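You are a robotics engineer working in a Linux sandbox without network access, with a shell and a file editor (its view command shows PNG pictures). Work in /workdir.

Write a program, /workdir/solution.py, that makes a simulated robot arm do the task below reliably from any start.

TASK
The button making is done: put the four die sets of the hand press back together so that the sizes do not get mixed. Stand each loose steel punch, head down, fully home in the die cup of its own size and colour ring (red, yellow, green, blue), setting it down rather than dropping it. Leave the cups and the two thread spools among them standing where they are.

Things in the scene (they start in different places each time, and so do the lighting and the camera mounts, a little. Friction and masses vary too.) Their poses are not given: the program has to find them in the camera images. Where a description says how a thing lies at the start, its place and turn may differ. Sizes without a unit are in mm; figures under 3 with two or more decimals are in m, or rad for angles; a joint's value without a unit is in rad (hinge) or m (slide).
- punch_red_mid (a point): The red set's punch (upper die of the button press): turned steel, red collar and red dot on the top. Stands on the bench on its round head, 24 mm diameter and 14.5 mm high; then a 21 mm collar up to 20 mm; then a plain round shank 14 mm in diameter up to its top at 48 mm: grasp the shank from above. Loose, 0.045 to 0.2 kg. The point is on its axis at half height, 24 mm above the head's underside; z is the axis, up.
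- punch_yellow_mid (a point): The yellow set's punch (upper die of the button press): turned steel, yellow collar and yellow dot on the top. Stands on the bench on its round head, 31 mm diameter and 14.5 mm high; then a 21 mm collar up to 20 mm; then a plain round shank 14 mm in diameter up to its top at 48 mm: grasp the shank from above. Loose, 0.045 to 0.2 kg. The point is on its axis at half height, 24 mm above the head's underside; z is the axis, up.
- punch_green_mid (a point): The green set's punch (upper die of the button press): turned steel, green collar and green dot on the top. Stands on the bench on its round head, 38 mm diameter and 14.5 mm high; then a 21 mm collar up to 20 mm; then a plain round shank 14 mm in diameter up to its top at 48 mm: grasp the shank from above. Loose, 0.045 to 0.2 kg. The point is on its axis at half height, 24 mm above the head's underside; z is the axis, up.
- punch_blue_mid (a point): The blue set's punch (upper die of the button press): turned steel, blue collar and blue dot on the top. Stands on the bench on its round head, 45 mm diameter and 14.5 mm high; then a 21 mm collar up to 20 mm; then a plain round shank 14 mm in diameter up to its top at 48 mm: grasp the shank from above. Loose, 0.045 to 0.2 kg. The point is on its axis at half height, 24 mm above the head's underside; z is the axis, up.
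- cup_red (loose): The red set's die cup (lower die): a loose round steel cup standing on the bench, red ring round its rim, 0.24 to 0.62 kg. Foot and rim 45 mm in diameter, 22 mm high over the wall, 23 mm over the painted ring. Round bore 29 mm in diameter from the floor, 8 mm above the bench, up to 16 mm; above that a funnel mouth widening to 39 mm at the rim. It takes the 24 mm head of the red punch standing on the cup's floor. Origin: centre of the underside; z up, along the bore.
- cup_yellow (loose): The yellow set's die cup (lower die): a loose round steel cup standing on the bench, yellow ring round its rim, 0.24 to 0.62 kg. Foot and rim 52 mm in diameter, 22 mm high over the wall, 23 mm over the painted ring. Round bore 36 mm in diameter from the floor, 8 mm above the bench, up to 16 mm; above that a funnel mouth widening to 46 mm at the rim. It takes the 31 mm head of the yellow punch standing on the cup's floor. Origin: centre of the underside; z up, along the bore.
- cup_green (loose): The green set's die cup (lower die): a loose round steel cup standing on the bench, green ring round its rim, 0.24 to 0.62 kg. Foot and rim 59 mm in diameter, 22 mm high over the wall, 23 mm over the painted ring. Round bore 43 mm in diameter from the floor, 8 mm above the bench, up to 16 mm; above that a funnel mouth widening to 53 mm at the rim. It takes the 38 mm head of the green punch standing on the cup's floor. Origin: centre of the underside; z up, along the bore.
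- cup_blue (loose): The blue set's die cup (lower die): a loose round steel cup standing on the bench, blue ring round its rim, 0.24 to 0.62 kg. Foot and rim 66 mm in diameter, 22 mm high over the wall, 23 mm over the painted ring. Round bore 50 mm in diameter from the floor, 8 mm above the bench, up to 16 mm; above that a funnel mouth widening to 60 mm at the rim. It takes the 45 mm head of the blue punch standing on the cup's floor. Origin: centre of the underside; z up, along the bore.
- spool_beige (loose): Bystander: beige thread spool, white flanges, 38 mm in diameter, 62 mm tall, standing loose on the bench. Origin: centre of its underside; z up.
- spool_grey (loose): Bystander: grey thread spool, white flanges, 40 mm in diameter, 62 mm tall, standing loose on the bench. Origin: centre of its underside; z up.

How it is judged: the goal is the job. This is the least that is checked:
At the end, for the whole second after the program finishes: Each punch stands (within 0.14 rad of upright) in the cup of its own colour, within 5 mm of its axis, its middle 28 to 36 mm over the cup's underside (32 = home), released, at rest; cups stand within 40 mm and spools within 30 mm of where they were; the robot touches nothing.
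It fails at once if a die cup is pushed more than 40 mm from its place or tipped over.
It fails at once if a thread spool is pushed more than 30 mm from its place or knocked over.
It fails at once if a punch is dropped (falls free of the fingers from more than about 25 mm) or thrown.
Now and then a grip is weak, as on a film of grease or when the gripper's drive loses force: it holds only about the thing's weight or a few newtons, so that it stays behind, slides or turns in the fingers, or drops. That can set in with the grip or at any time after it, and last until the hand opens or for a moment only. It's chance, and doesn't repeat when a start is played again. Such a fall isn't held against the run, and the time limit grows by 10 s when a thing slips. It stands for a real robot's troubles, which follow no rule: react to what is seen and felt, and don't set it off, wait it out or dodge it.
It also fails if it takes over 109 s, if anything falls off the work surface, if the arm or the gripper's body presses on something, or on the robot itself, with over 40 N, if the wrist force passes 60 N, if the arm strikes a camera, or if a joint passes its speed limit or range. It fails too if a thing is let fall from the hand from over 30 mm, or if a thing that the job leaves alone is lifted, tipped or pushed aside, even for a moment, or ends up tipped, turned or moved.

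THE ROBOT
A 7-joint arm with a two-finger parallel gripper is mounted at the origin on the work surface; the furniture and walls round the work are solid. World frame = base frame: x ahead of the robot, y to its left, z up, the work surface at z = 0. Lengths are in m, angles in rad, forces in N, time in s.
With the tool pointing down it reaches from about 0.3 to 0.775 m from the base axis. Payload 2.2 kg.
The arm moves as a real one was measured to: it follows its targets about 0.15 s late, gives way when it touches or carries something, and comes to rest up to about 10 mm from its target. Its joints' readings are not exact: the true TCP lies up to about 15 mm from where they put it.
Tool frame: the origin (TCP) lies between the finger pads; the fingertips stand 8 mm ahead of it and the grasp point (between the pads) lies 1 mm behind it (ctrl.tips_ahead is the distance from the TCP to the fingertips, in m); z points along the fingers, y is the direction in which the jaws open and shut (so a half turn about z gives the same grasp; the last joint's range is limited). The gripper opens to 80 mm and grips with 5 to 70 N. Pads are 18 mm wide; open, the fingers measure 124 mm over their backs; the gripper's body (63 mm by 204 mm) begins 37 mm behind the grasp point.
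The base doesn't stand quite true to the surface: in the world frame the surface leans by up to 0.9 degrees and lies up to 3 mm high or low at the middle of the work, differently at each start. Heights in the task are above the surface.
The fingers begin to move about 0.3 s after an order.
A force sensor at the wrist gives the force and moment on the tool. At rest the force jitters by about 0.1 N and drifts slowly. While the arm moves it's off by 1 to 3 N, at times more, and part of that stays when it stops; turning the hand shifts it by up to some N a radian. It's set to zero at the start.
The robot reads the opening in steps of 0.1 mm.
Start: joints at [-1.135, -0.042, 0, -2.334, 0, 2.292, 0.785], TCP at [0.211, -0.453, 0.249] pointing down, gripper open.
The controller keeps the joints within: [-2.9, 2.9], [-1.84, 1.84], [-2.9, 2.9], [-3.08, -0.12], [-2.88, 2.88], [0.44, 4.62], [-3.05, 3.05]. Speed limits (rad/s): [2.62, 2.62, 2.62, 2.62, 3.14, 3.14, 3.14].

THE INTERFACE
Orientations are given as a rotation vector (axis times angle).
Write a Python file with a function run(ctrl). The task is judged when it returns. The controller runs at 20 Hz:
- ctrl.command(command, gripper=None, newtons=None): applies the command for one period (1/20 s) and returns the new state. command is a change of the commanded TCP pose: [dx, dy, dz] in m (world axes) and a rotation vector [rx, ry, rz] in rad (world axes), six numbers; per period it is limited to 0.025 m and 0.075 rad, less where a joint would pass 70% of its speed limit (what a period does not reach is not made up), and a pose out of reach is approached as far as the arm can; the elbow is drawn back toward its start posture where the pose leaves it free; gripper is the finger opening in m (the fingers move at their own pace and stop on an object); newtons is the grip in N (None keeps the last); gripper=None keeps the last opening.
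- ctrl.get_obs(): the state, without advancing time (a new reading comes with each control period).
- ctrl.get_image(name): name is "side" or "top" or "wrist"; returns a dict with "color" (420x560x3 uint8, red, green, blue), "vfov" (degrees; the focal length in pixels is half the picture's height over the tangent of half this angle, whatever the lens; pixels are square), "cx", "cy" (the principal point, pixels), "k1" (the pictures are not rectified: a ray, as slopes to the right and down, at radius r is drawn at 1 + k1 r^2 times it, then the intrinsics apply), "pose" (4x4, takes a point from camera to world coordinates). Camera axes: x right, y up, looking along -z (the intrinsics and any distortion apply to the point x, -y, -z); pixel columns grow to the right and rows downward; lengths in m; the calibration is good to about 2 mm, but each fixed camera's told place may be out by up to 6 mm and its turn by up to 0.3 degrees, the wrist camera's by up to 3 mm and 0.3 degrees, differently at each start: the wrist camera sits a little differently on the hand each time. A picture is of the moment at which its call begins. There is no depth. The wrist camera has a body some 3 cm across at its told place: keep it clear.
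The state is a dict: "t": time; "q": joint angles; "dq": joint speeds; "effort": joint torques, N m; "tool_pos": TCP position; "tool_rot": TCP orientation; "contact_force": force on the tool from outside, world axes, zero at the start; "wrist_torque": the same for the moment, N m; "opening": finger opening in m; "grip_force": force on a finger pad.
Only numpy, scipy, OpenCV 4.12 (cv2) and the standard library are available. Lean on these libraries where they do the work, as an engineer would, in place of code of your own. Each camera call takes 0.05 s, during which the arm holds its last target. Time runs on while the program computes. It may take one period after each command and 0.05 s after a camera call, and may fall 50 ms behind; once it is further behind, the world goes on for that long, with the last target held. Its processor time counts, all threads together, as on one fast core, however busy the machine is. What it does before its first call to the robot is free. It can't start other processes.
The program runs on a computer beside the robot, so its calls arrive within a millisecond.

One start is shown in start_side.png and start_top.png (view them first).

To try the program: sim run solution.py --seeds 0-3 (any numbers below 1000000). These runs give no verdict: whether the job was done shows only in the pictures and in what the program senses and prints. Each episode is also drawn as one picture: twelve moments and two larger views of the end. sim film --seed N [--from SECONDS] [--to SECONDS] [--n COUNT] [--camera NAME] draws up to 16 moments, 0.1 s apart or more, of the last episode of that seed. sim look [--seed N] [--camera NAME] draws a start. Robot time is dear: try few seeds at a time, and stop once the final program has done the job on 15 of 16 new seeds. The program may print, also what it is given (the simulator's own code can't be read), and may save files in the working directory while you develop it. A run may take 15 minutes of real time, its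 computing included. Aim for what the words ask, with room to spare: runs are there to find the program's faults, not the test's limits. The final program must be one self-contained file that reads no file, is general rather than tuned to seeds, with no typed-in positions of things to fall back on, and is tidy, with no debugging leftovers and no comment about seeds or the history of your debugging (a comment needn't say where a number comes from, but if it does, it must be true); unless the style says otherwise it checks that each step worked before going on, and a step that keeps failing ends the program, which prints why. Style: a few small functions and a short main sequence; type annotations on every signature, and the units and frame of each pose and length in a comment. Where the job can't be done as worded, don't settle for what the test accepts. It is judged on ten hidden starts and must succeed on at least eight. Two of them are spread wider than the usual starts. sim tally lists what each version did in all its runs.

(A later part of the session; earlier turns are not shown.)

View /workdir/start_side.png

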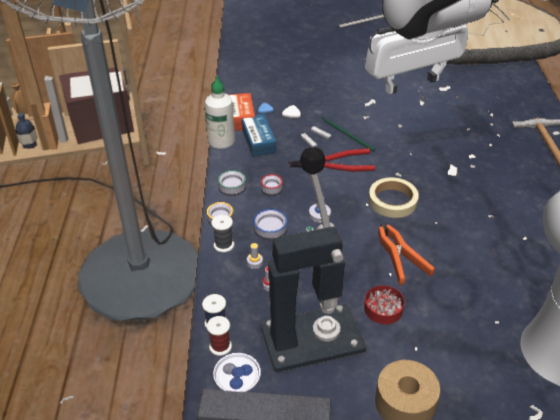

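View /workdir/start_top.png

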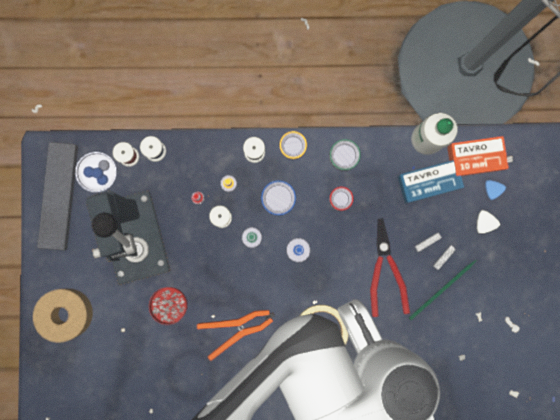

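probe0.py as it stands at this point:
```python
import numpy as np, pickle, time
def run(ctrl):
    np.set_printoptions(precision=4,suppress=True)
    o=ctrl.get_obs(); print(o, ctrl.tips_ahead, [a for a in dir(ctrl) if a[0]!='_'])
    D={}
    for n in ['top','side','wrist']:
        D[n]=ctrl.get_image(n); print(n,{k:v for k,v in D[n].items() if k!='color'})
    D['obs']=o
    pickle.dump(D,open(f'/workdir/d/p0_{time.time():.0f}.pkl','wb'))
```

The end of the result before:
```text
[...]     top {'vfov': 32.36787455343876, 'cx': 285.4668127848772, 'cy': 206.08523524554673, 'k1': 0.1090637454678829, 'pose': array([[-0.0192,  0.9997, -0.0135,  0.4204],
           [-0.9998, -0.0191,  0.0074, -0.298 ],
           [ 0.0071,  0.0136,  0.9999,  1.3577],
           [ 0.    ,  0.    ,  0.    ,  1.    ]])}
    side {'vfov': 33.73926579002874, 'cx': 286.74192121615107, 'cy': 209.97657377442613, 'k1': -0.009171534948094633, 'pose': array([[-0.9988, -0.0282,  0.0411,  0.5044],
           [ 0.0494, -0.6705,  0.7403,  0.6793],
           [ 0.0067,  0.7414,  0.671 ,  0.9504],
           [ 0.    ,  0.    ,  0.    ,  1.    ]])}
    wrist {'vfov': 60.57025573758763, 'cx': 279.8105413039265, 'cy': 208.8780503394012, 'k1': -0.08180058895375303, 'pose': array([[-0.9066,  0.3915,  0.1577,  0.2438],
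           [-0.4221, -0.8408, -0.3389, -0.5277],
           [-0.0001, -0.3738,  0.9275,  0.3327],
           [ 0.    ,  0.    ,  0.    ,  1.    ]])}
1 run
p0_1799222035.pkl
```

```bash
cd /workdir; cat > v.py <<'E'
import pickle,glob,cv2,numpy as np
D=pickle.load(open(sorted(glob.glob('d/p0_*'))[0],'rb'))
a=cv2.resize(D['top']['color'][80:360,0:560,::-1],None,fx=3,fy=3,interpolation=cv2.INTER_CUBIC)
cv2.imwrite('a.png',a)
cv2.imwrite('b.png',cv2.resize(D['side']['color'][60:420,140:460,::-1],None,fx=3,fy=3,interpolation=cv2.INTER_CUBIC))
E
python3 v.py
```

View /workdir/a.png

View /workdir/b.png

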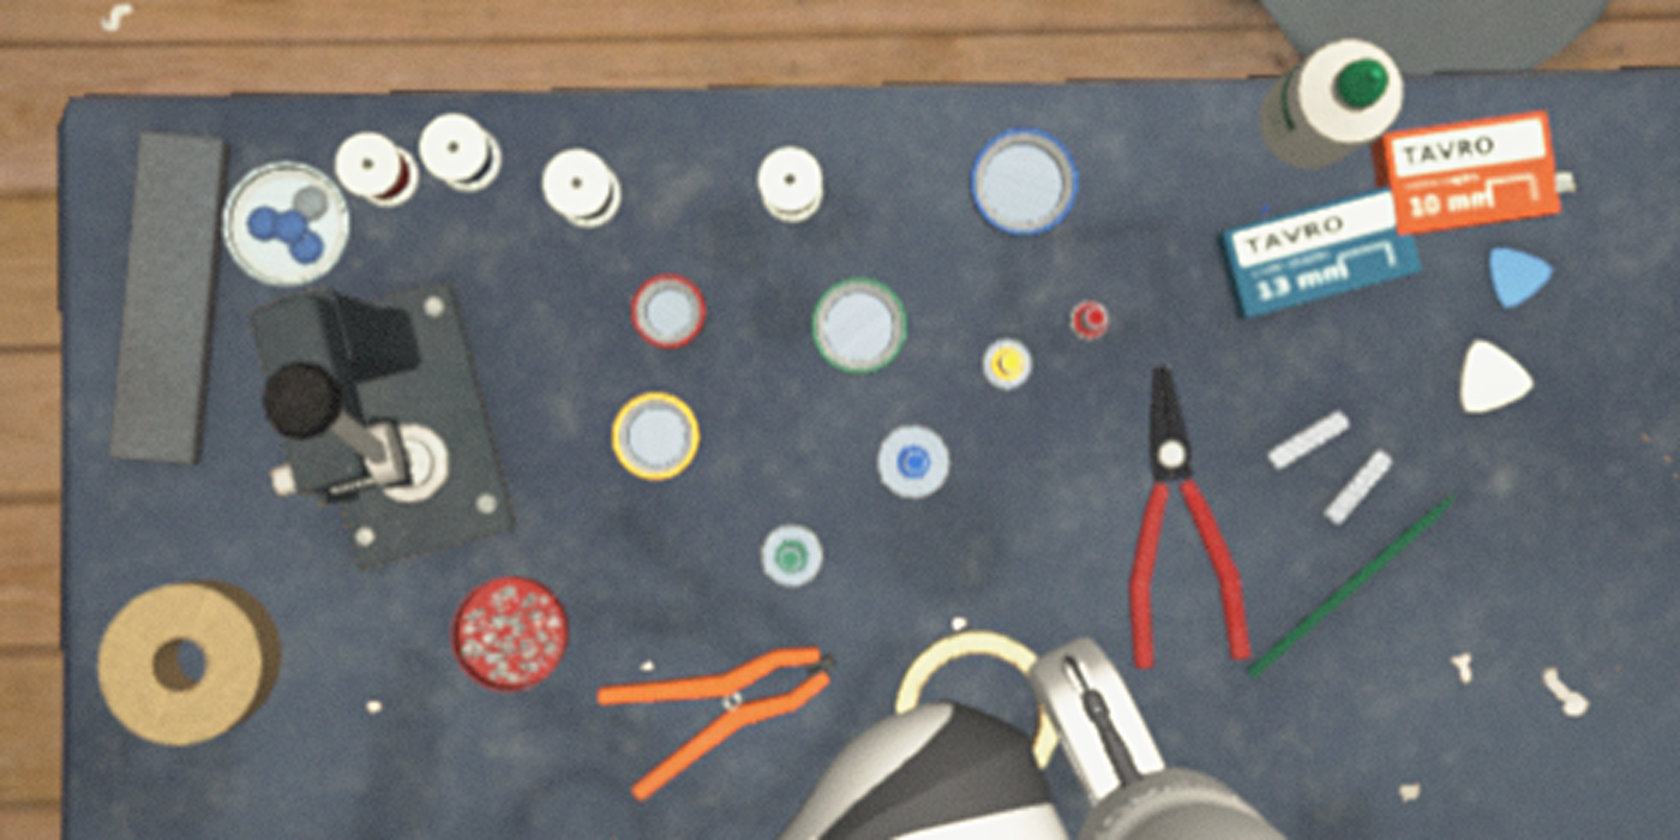

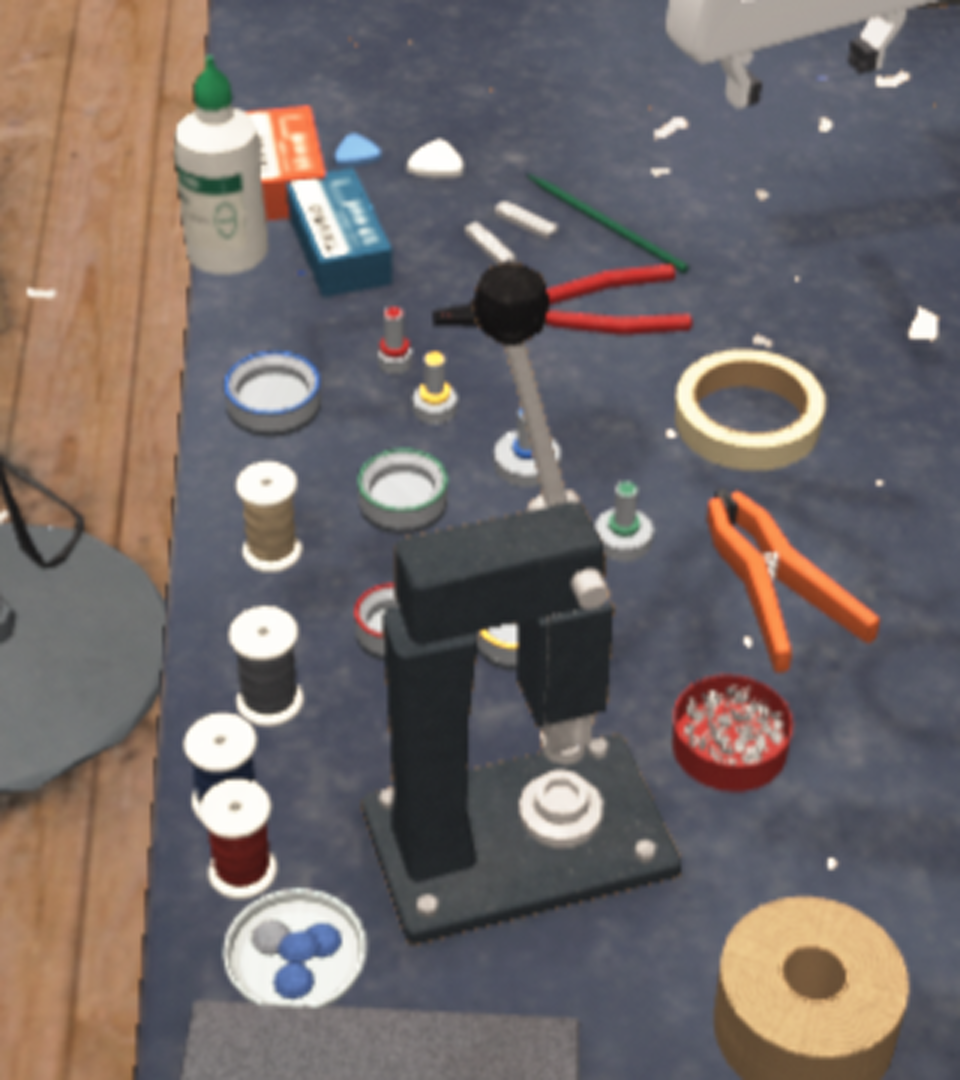

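```bash
cd /workdir; cat > v2.py <<'E'
import pickle,glob,cv2,numpy as np
np.set_printoptions(precision=3,suppress=True)
D=pickle.load(open(sorted(glob.glob('d/p0_*'))[0],'rb'))
def ray(im,u,v):
    f=210/np.tan(np.radians(im['vfov']/2)); p=np.array([u-im['cx'],v-im['cy']])/f; q=p
    for _ in range(9): q=p/(1+im['k1']*q@q)
    d=im['pose'][:3,:3]@[q[0],-q[1],-1]; return im['pose'][:3,3],d/np.linalg.norm(d)
def tri(a,b):
    R=[ray(D['top'],a[0]/3-.33,a[1]/3+80-.33),ray(D['side'],b[0]/3+140-.33,b[1]/3+60-.33)]
    A=sum(np.eye(3)-np.outer(d,d) for o,d in R); B=sum((np.eye(3)-np.outer(d,d))@o for o,d in R); return np.linalg.solve(A,B)
for n,a,b in [('knob',(302,400),(512,302)),('pivot',(283,480),(590,588)),('anvil',(410,462),(561,795)),('bottle',(1370,75),(210,60)),('spool',(577,183),(263,631)),('sp2',(453,147),(220,740)),('redp',(1094,317),(393,313)),('green',(790,556),(626,488)),('colcorner',(335,292),(397,545))]: print(n,tri(a,b))
for u,v in [(180,130),(380,130),(180,290),(380,290)]:
    o,d=ray(D['top'],u,v); print(o-d*o[2]/d[2])
E
python3 v2.py
```

```text
knob [ 0.431 -0.056  0.373]
pivot [ 0.392 -0.011  0.233]
anvil [ 0.395 -0.038  0.042]
bottle [ 0.597 -0.588  0.177]
spool [ 0.559 -0.144  0.068]
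sp2 [ 0.582 -0.07   0.06 ]
redp [ 0.474 -0.45   0.056]
green [ 0.334 -0.265  0.058]
colcorner [ 0.485 -0.04   0.238]
[ 0.585 -0.114  0.   ]
[ 0.578 -0.488  0.   ]
[ 0.286 -0.108  0.   ]
[ 0.279 -0.482  0.   ]
```

```bash
cd /workdir; mkdir -p tops; for s in $(seq 0 47); do p=$(sim look --seed $s --camera top | awk '{print $2}'); mv $p tops/$s.png; done; python3 -c "
import cv2,numpy as np
I=[cv2.imread(f'tops/{i}.png')[100:310,80:420] for i in range(48)]
cv2.imwrite('m.png',np.vstack([np.hstack(I[k*6:k*6+6]) for k in range(8)]))"
```

View /workdir/m.png

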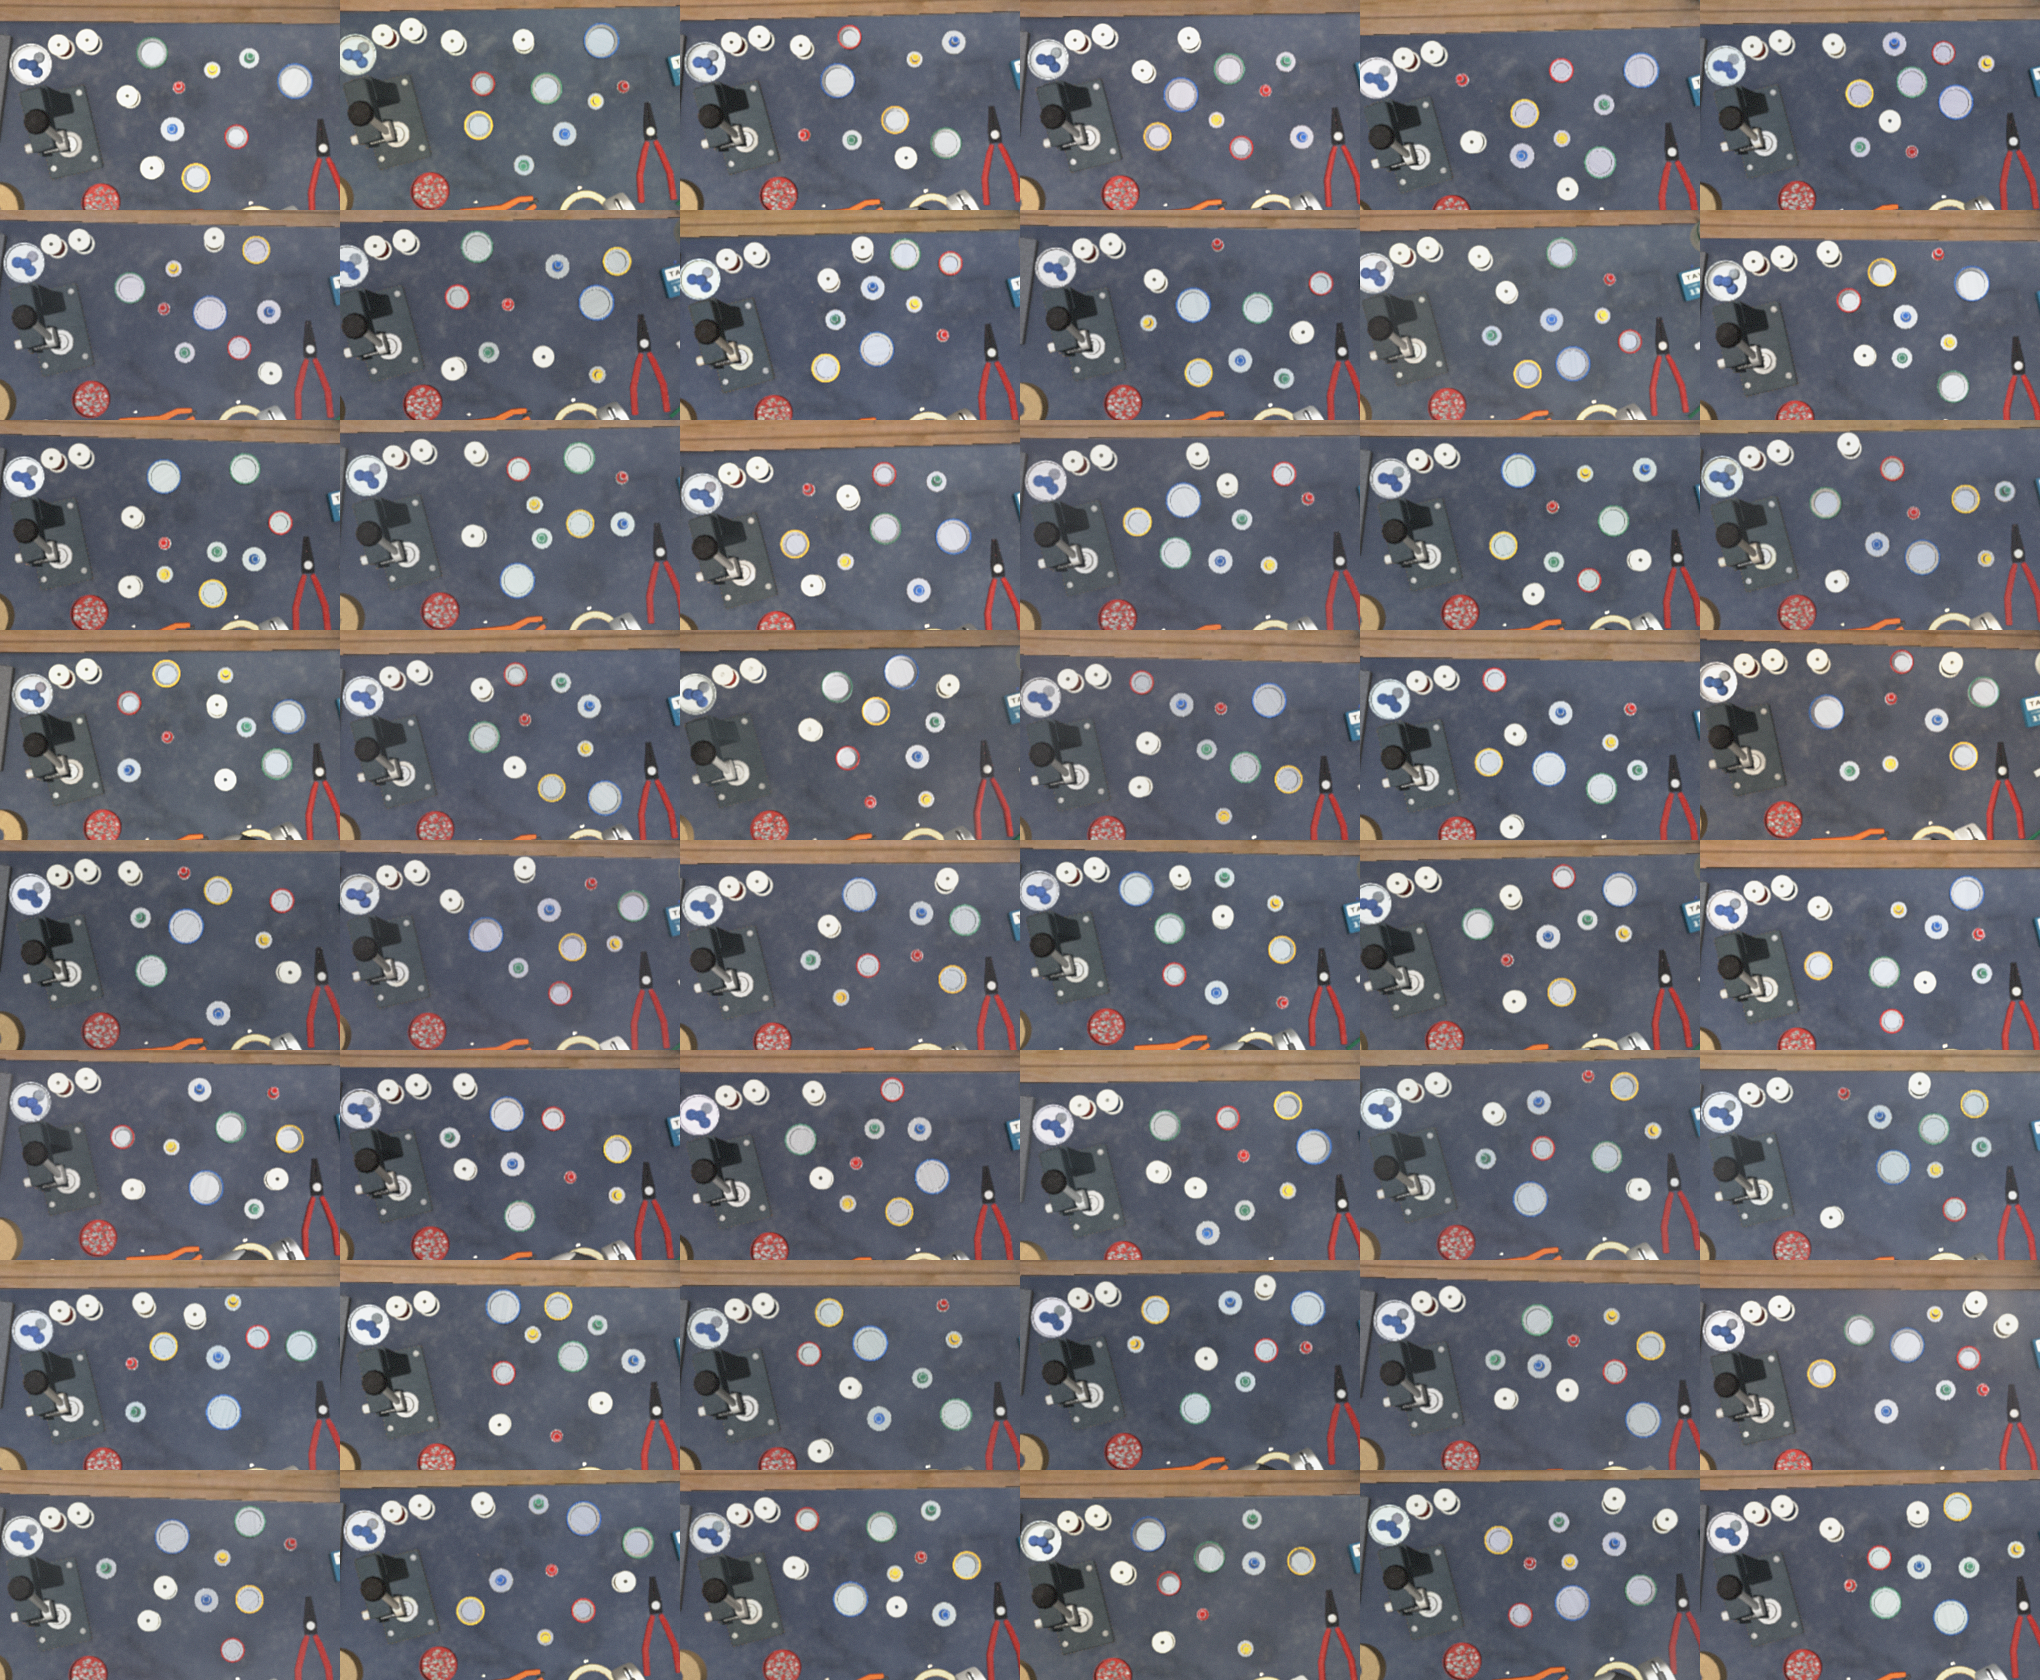

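```bash
cd /workdir; cat > probe1.py <<'E'
import numpy as np, pickle
from scipy.spatial.transform import Rotation as R
def down(yaw): return R.from_euler('z',yaw)*R.from_euler('x',np.pi)
def run(ctrl):
    np.set_printoptions(precision=4,suppress=True)
    log=[];ims=[]
    o=ctrl.get_obs(); S={'p':o['tool_pos'].copy(),'r':R.from_rotvec(o['tool_rot'])}
    def step(p,r,**k):
        o=ctrl.command(np.r_[p-S['p'],(r*S['r'].inv()).as_rotvec()],**k); S['p']=p;S['r']=r
        log.append((o,p,r.as_rotvec())); return o
    def move(p,r,v=0.25,hold=12,guard=None,**k):
        p=np.array(p);p0,r0=S['p'],S['r'];w=(r*r0.inv()).as_rotvec()
        n=int(max(np.linalg.norm(p-p0)/v,np.linalg.norm(w)/0.9,0.3)*1.5*20)
        f0=ctrl.get_obs()['contact_force']
        for i in range(1,n+1+hold):
            s=min(i/n,1);s=s*s*(3-2*s)
            o=step(p0+(p-p0)*s,R.from_rotvec(w*s)*r0,**k)
            if guard and np.linalg.norm(o['contact_force']-f0)>guard: print('touch',o['tool_pos'],o['contact_force']-f0);return True
        print(round(o['t'],2),p,o['tool_pos']-p,(R.from_rotvec(o['tool_rot'])*r.inv()).as_rotvec(),o['contact_force'],o['q'])
    def snap(*n):
        for k in n: ims.append((k,ctrl.get_image(k),ctrl.get_obs()))
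    snap('top','side','wrist')
    move([.42,-.33,.2],down(-1.1));snap('wrist','top','side')
    move([.395,-.33,.10],down(-1.1),gripper=.036);snap('wrist')
    move([.395,-.33,.075],down(-1.1));snap('wrist')
    move([.474,-.445,.09],down(0));snap('wrist')
    move([.474,-.31,.11],down(0));snap('wrist','top','side')
    move([.474,-.31,.11],down(0),gripper=0.0);snap('wrist')
    move([.43,-.25,.44],down(0))
    move([.431,-.056,.44],down(0));snap('wrist')
    hit=move([.431,-.056,.37],down(0),v=.025,guard=4)
    snap('side')
    if not hit:
        move([.46,-.03,.27],down(0),v=.1,guard=6)
        move([.46,-.03,.21],down(0),v=.025,guard=4);snap('side')
    move(S['p']+[0,0,.04],down(0))
    pickle.dump((log,ims),open('/workdir/d/p1.pkl','wb'))
E
sim run probe1.py --seeds 1; python3 -c "
import pickle,cv2,numpy as np
log,ims=pickle.load(open('d/p1.pkl','rb'))
I=[i[1]['color'][:,:,::-1] for i in ims[3:]]
while len(I)%4:I.append(I[0]*0)
cv2.imwrite('m.png',np.vstack([np.hstack(I[k:k+4]) for k in range(0,len(I),4)]))"
```

View /workdir/m.png

```text
seed 1: ran (19.05 s)
  peaks (forces smoothed over 0.04 s; joint_speed as a share of its limit): {'wrist_N': 4.79, 'joint_speed': 0.28}
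  printed:
    2.2 [ 0.42 -0.33  0.2 ] [-0.0035  0.0041  0.0007] [0.0168 0.0021 0.0057] [ 0.1729  0.1937 -0.1808] [-0.8357  0.1244  0.1699 -2.2655 -0.0132  2.376   1.2223]
    3.55 [ 0.395 -0.33   0.1  ] [-0.0005  0.0022 -0.0037] [ 0.0197  0.0075 -0.0074] [ 0.1178  0.3345 -0.2012] [-0.7951  0.3115  0.0949 -2.3403 -0.0386  2.6318  1.2223]
    4.65 [ 0.395 -0.33   0.075] [-0.0026  0.0034  0.0002] [ 0.0156  0.0096 -0.0064] [ 0.0552 -0.1719 -0.019 ] [-0.7654  0.3587  0.065  -2.3434 -0.0386  2.6837  1.2223]
    7.1 [ 0.474 -0.445  0.09 ] [-0.0005  0.0023  0.0014] [-0.0113 -0.0155 -0.0131] [0.2582 0.8061 0.0731] [-0.8832  0.6148  0.1388 -1.8422 -0.1242  2.4678  0.1246]
    8.55 [ 0.474 -0.31   0.11 ] [ 0.0004 -0.0012 -0.0027] [0.0073 0.018  0.0097] [0.1783 0.8923 0.0722] [-0.7044  0.4051  0.1226 -2.1428 -0.0904  2.5242  0.2588]
    9.75 [ 0.474 -0.31   0.11 ] [ 0.0006 -0.001  -0.0034] [ 0.0054  0.0191 -0.0027] [0.2748 0.641  0.3131] [-0.6684  0.4051  0.0879 -2.1428 -0.0705  2.5264  0.2588]
    12.4 [ 0.43 -0.25  0.44] [ 0.0019 -0.0038 -0.0027] [-0.0254 -0.0032 -0.0009] [0.3803 0.3745 0.1406] [-0.5933 -0.2034  0.0635 -2.0163 -0.0077  1.8289  0.2571]
    14.15 [ 0.431 -0.056  0.44 ] [ 0.0043 -0.0027 -0.0015] [-0.0088  0.0023  0.0127] [0.6459 0.7131 0.0415] [-0.3469 -0.3896  0.1835 -2.1825  0.0618  1.7978  0.5819]
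    touch [ 0.4279 -0.0551  0.4008] [-1.7295  0.3839  5.5954]
    17.75 [ 0.431  -0.056   0.4363] [ 0.0038  0.0002 -0.0021] [ 0.0088 -0.0151  0.0092] [0.5115 0.5131 0.0106] [-0.1976 -0.3946  0.0555 -2.2074  0.0334  1.8268  0.6217]
seed 1 drawn, picture: /workdir/pics/film_2_1.png
1 run
```

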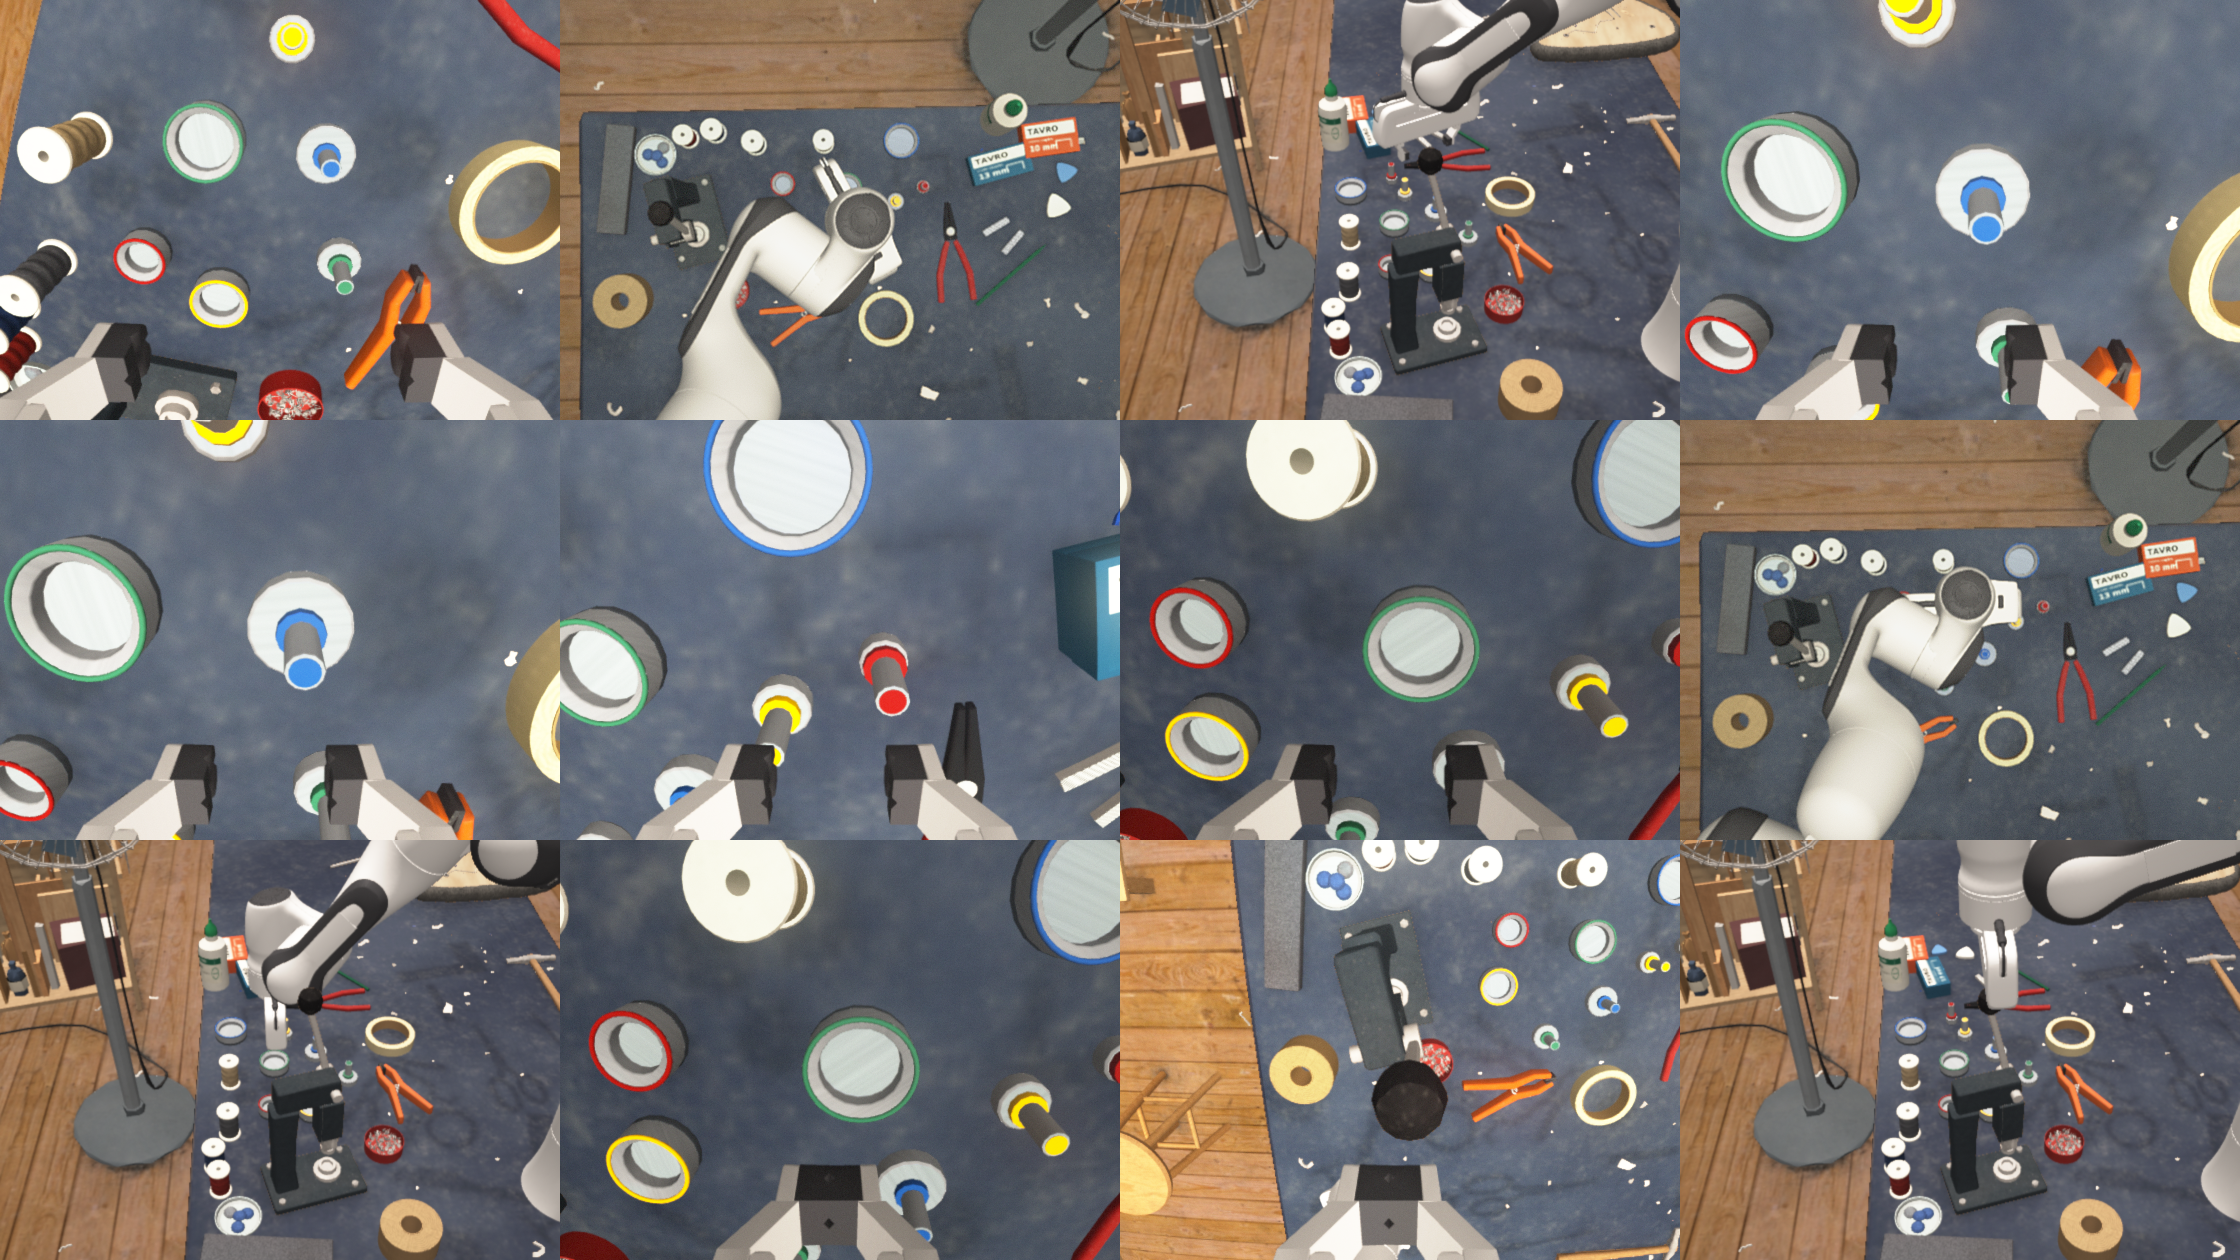

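```bash
cd /workdir; cat > probe0.py <<'E'
import numpy as np, pickle, glob
def run(ctrl):
    D={n:ctrl.get_image(n) for n in ['top','side','wrist']}
    pickle.dump(D,open(f'/workdir/d/s_{len(glob.glob("/workdir/d/s_*")):02d}.pkl','wb'))
E
for s in 1 2 4 20 23 42 25 18; do sim run probe0.py --seeds $s | head -1; done; ls d
cat > arm.py <<'E'
import pickle,cv2,numpy as np
from scipy.spatial.transform import Rotation as R
np.set_printoptions(precision=4,suppress=True)
DH=[(0,.333,0),(0,0,-1),(0,.316,1),(.0825,0,1),(-.0825,.384,-1),(0,0,1),(.088,0,1)]
def fk(q):
    T=np.eye(4);out=[]
    for (a,d,al),t in zip(DH,q):
        al*=np.pi/2;ca,sa,c,s=np.cos(al),np.sin(al),np.cos(t),np.sin(t)
        T=T@np.array([[c,-s,0,a],[s*ca,c*ca,-sa,-d*sa],[s*sa,c*sa,ca,d*ca],[0,0,0,1]]);out.append(T)
    return out
def proj(im,P):
    f=210/np.tan(np.radians(im['vfov']/2));c=(P-im['pose'][:3,3])@im['pose'][:3,:3]
    s=np.stack([c[...,0],-c[...,1]],-1)/-c[...,2:]
    return s*(1+im['k1']*(s*s).sum(-1,keepdims=True))*f+[im['cx'],im['cy']],f/-c[...,2]
S={4:[(0,0,-.26,.06),(0,.01,-.21,.06),(0,.04,-.16,.05),(0,.07,-.11,.04),(0,.08,-.06,.042),(0,.075,0,.055)],5:[(0,0,0,.055),(.088,.035,0,.05),(.088,-.01,0,.05)],6:[(0,0,.075,.05)]}
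if __name__=='__main__':
    log,ims=pickle.load(open('d/p1.pkl','rb'));O=[]
    for n,im,o in ims:
        F=fk(o['q']);T=np.eye(4);T[:3,:3]=R.from_rotvec(o['tool_rot']).as_matrix();T[:3,3]=o['tool_pos']
        if n=='wrist': print((np.linalg.inv(T)@im['pose'])[:3].ravel());continue
        print(n,(np.linalg.inv(F[6])@T)[:3].ravel())
        I=cv2.resize(im['color'][:,:,::-1],None,fx=2,fy=2,interpolation=cv2.INTER_CUBIC)
        for k in S:
            for s in S[k]:
                uv,sc=proj(im,(F[k]@np.r_[s[:3],1])[:3]);cv2.circle(I,tuple((uv*2).astype(int)),int(sc*2*s[3]),(0,0,255),1)
        O.append(I[240:840,200:900] if n=='top' else I[0:600,300:1000])
    cv2.imwrite('m.png',np.vstack([np.hstack(O[0:6:2]),np.hstack([O[3],O[5],O[6]])]))
    for o,p,r in log[:100:2]: print(round(o['t'],2),p,(o['tool_pos']-p)*1000,o['contact_force'],o['opening'])
E
python3 arm.py
```

View /workdir/m.png

```text
seed 1: ran (1.45 s)
seed 2: ran (1.45 s)
seed 4: ran (1.45 s)
seed 20: ran (1.45 s)
seed 23: ran (1.45 s)
seed 42: ran (1.45 s)
seed 25: ran (1.45 s)
seed 18: ran (1.45 s)
p0_1799222035.pkl
p1.pkl
s_00.pkl
s_01.pkl
s_02.pkl
s_03.pkl
s_04.pkl
s_05.pkl
s_06.pkl
s_07.pkl
top [ 0.7071  0.7071 -0.     -0.     -0.7071  0.7071 -0.     -0.      0.
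  0.      1.      0.2112]
side [ 0.7071  0.7071 -0.     -0.     -0.7071  0.7071 -0.     -0.     -0.
  0.      1.      0.2112]
[-0.0001  0.9281  0.3724  0.082   1.      0.      0.0001  0.0018  0.0001
  0.3724 -0.9281 -0.0842]
[-0.0003  0.928   0.3725  0.082   1.      0.0001  0.0005  0.0019  0.0004
  0.3725 -0.928  -0.0842]
top [ 0.7071  0.7071 -0.     -0.     -0.7071  0.7071 -0.     -0.      0.
  0.      1.      0.2112]
side [ 0.7071  0.7071 -0.     -0.     -0.7071  0.7071 -0.     -0.      0.
  0.      1.      0.2112]
[-0.0001  0.928   0.3725  0.0819  1.     -0.0001  0.0005  0.0018  0.0005
  0.3725 -0.928  -0.0842]
[-0.0001  0.928   0.3725  0.082   1.     -0.      0.0004  0.0018  0.0004
  0.3725 -0.928  -0.0842]
[-0.0006  0.9282  0.3722  0.0821  1.      0.0005  0.0004  0.0017  0.0002
  0.3722 -0.9282 -0.0843]
[ 0.0004  0.9281  0.3723  0.0818  1.     -0.0004 -0.      0.0019  0.0001
  0.3723 -0.9281 -0.0843]
top [ 0.7071  0.7071 -0.     -0.     -0.7071  0.7071 -0.     -0.     -0.
  0.      1.      0.2112]
side [ 0.7071  0.7071 -0.     -0.     -0.7071  0.7071 -0.     -0.     -0.
  0.      1.      0.2112]
[ 0.0004  0.9281  0.3723  0.082   1.     -0.0004 -0.      0.0018  0.0001
  0.3723 -0.9281 -0.0842]
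[ 0.0001  0.928   0.3726  0.082   1.      0.0003 -0.0012  0.002  -0.0012
  0.3726 -0.928  -0.0842]
side [ 0.7071  0.7071 -0.     -0.     -0.7071  0.7071 -0.     -0.     -0.
  0.      1.      0.2112]
0.2 [ 0.2115 -0.4521  0.2484] [-0.7373 -0.4295  0.1708] [-0.0518 -0.0618 -0.162 ] 0.08054599999999999
0.3 [ 0.217  -0.4489  0.2472] [-6.1831 -3.6241  1.445 ] [-0.3705 -0.2265  0.0565] 0.08054599999999999
0.4 [ 0.2273 -0.4429  0.2448] [-14.4688  -8.3771   3.5122] [-0.6802 -0.6771  0.7629] 0.08054599999999999
0.5 [ 0.2414 -0.4346  0.2415] [-21.4516 -11.7956   5.4477] [-1.0442  0.6044  0.8503] 0.08054599999999999
0.6 [ 0.2587 -0.4245  0.2375] [-25.7454 -13.0398   7.146 ] [-0.6293  0.138   0.1432] 0.08054599999999999
0.7 [ 0.2782 -0.413   0.2329] [-28.4336 -13.1741   8.5493] [ 0.2046 -0.1461 -1.3678] 0.08054599999999999
0.8 [ 0.2992 -0.4008  0.2281] [-30.2679 -13.4791   9.4617] [-0.5079 -0.7764  0.3648] 0.08054599999999999
0.9 [ 0.3208 -0.3881  0.223 ] [-31.4676 -13.558    9.7418] [-0.1153  0.308   0.0668] 0.08054599999999999
1.0 [ 0.3422 -0.3756  0.2181] [-32.0768 -12.541    9.2043] [ 0.1925 -0.6001  1.3312] 0.08054599999999999
1.1 [ 0.3625 -0.3637  0.2134] [-31.9318 -10.2938   8.319 ] [-1.5364  0.3139 -0.3747] 0.08054599999999999
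1.2 [ 0.381  -0.3528  0.2091] [-30.2469  -7.8398   8.022 ] [ 0.1965  0.3493 -0.8753] 0.08054599999999999
1.3 [ 0.3968 -0.3436  0.2054] [-27.0308  -5.3526   7.7952] [-0.2297  0.3199  1.6445] 0.08054599999999999
1.4 [ 0.4092 -0.3364  0.2025] [-22.558   -2.6011   6.91  ] [ 1.3163  0.9437 -0.4984] 0.08054599999999999
1.5 [ 0.4172 -0.3317  0.2007] [-16.9435   0.317    5.2528] [ 0.4853  0.2891 -0.3192] 0.08054599999999999
1.6 [ 0.42 -0.33  0.2 ] [-9.9453  3.6733  3.0066] [ 0.0101  1.7432 -1.2327] 0.08054599999999999
1.7 [ 0.42 -0.33  0.2 ] [-4.3043  5.9931  1.1614] [ 0.2246  0.1772 -0.5237] 0.08054599999999999
1.8 [ 0.42 -0.33  0.2 ] [-2.7208  5.814   0.5523] [0.0141 0.3719 0.2532] 0.08054599999999999
1.9 [ 0.42 -0.33  0.2 ] [-3.1923  4.6208  0.7148] [0.206  0.1185 0.3191] 0.08054599999999999
2.0 [ 0.42 -0.33  0.2 ] [-3.6385  3.8629  0.7882] [ 0.0205 -0.0409 -0.0155] 0.08054599999999999
2.1 [ 0.42 -0.33  0.2 ] [-3.6293  3.9054  0.7209] [0.0788 0.1481 0.252 ] 0.08054599999999999
2.2 [ 0.42 -0.33  0.2 ] [-3.4675  4.119   0.6741] [ 0.1729  0.1937 -0.1808] 0.08054599999999999
2.45 [ 0.4181 -0.33    0.1926] [-1.6053  4.0826  8.0227] [ 0.0588  0.1459 -0.0062] 0.08054599999999999
2.55 [ 0.4135 -0.33    0.1741] [ 2.4396  3.9162 25.1085] [0.3141 0.4041 0.8893] 0.08054599999999999
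2.65 [ 0.4075 -0.33    0.15  ] [ 5.4602  3.9877 39.1496] [1.062  0.468  2.8574] 0.08054599999999999
2.75 [ 0.4015 -0.33    0.1259] [ 5.0558  4.4594 41.3424] [-0.0611 -0.3821  2.9848] 0.074366
2.85 [ 0.3969 -0.33    0.1074] [ 2.2881  4.8236 32.1899] [ 0.5178 -0.0861 -0.4343] 0.064787
2.95 [ 0.395 -0.33   0.1  ] [-1.4634  4.6683 14.5674] [-2.1035 -0.4481 -1.1067] 0.054796
3.05 [ 0.395 -0.33   0.1  ] [-3.5779  3.8868 -1.2944] [-0.2465 -1.3191 -2.5139] 0.044805
3.15 [ 0.395 -0.33   0.1  ] [-3.0246  3.3442 -5.3693] [ 0.0025  0.1992 -0.8107] 0.037389
3.25 [ 0.395 -0.33   0.1  ] [-1.0988  2.8741 -4.1932] [ 0.6123  0.4859 -0.467 ] 0.036153
3.35 [ 0.395 -0.33   0.1  ] [-0.1031  2.6343 -3.6191] [-0.0526 -0.2508  0.0524] 0.03605
3.45 [ 0.395 -0.33   0.1  ] [-0.2052  2.4764 -3.6454] [-0.0606  0.3127  0.1665] 0.03605
3.55 [ 0.395 -0.33   0.1  ] [-0.4523  2.2166 -3.7021] [ 0.1178  0.3345 -0.2012] 0.03605
3.7 [ 0.395  -0.33    0.0968] [-0.5561  2.127  -0.6008] [ 0.1007  0.1055 -0.2405] 0.03605
3.8 [ 0.395  -0.33    0.0896] [-0.598   2.1167  6.6316] [ 0.3375  0.22   -0.1587] 0.03605
3.9 [ 0.395  -0.33    0.0815] [-1.1814  2.3638 13.7848] [-0.3282  0.1731  0.4177] 0.03605
4.0 [ 0.395  -0.33    0.0759] [-2.2281  3.2282 14.5077] [-0.3272  0.3253 -0.077 ] 0.03605
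4.1 [ 0.395 -0.33   0.075] [-2.9582  3.9645  7.5547] [-0.304   0.2579 -0.4832] 0.03605
4.2 [ 0.395 -0.33   0.075] [-3.3993  4.3412  1.285 ] [-0.0927 -0.2    -0.6711] 0.03605
4.3 [ 0.395 -0.33   0.075] [-3.3426  4.1878 -0.4115] [ 0.0465  0.2426 -0.4469] 0.03605
4.4 [ 0.395 -0.33   0.075] [-2.7899  3.7262 -0.0182] [-0.0838  0.1536  0.2626] 0.03605
4.5 [ 0.395 -0.33   0.075] [-2.5196  3.5127  0.1756] [0.0854 0.1668 0.2006] 0.03605
4.6 [ 0.395 -0.33   0.075] [-2.5518  3.4594  0.1658] [ 0.197   0.0045 -0.1159] 0.03605
4.75 [ 0.3952 -0.3303  0.075 ] [-2.809   3.6543  0.1012] [0.0637 0.22   0.0048] 0.03605
4.85 [ 0.3966 -0.3323  0.0753] [-4.1606  5.5922 -0.1397] [ 0.1043  0.2395 -0.2391] 0.03605
4.95 [ 0.3991 -0.336   0.0758] [-5.9446  8.6897  0.0238] [-0.5805 -0.2363 -0.4346] 0.03605
5.05 [ 0.4028 -0.3414  0.0765] [-7.4964 11.7516  1.1961] [-1.0238  0.1975 -0.2574] 0.03605
5.15 [ 0.4073 -0.348   0.0773] [-8.4169 14.4364  2.8049] [ 0.0236 -0.1308  0.5163] 0.03605
5.25 [ 0.4126 -0.3556  0.0783] [-8.7076 16.7438  3.599 ] [-0.0659  1.2914 -1.5717] 0.03605
5.35 [ 0.4185 -0.3642  0.0795] [-9.3149 17.7134  3.442 ] [-0.265  -0.8976  0.24  ] 0.03605
```

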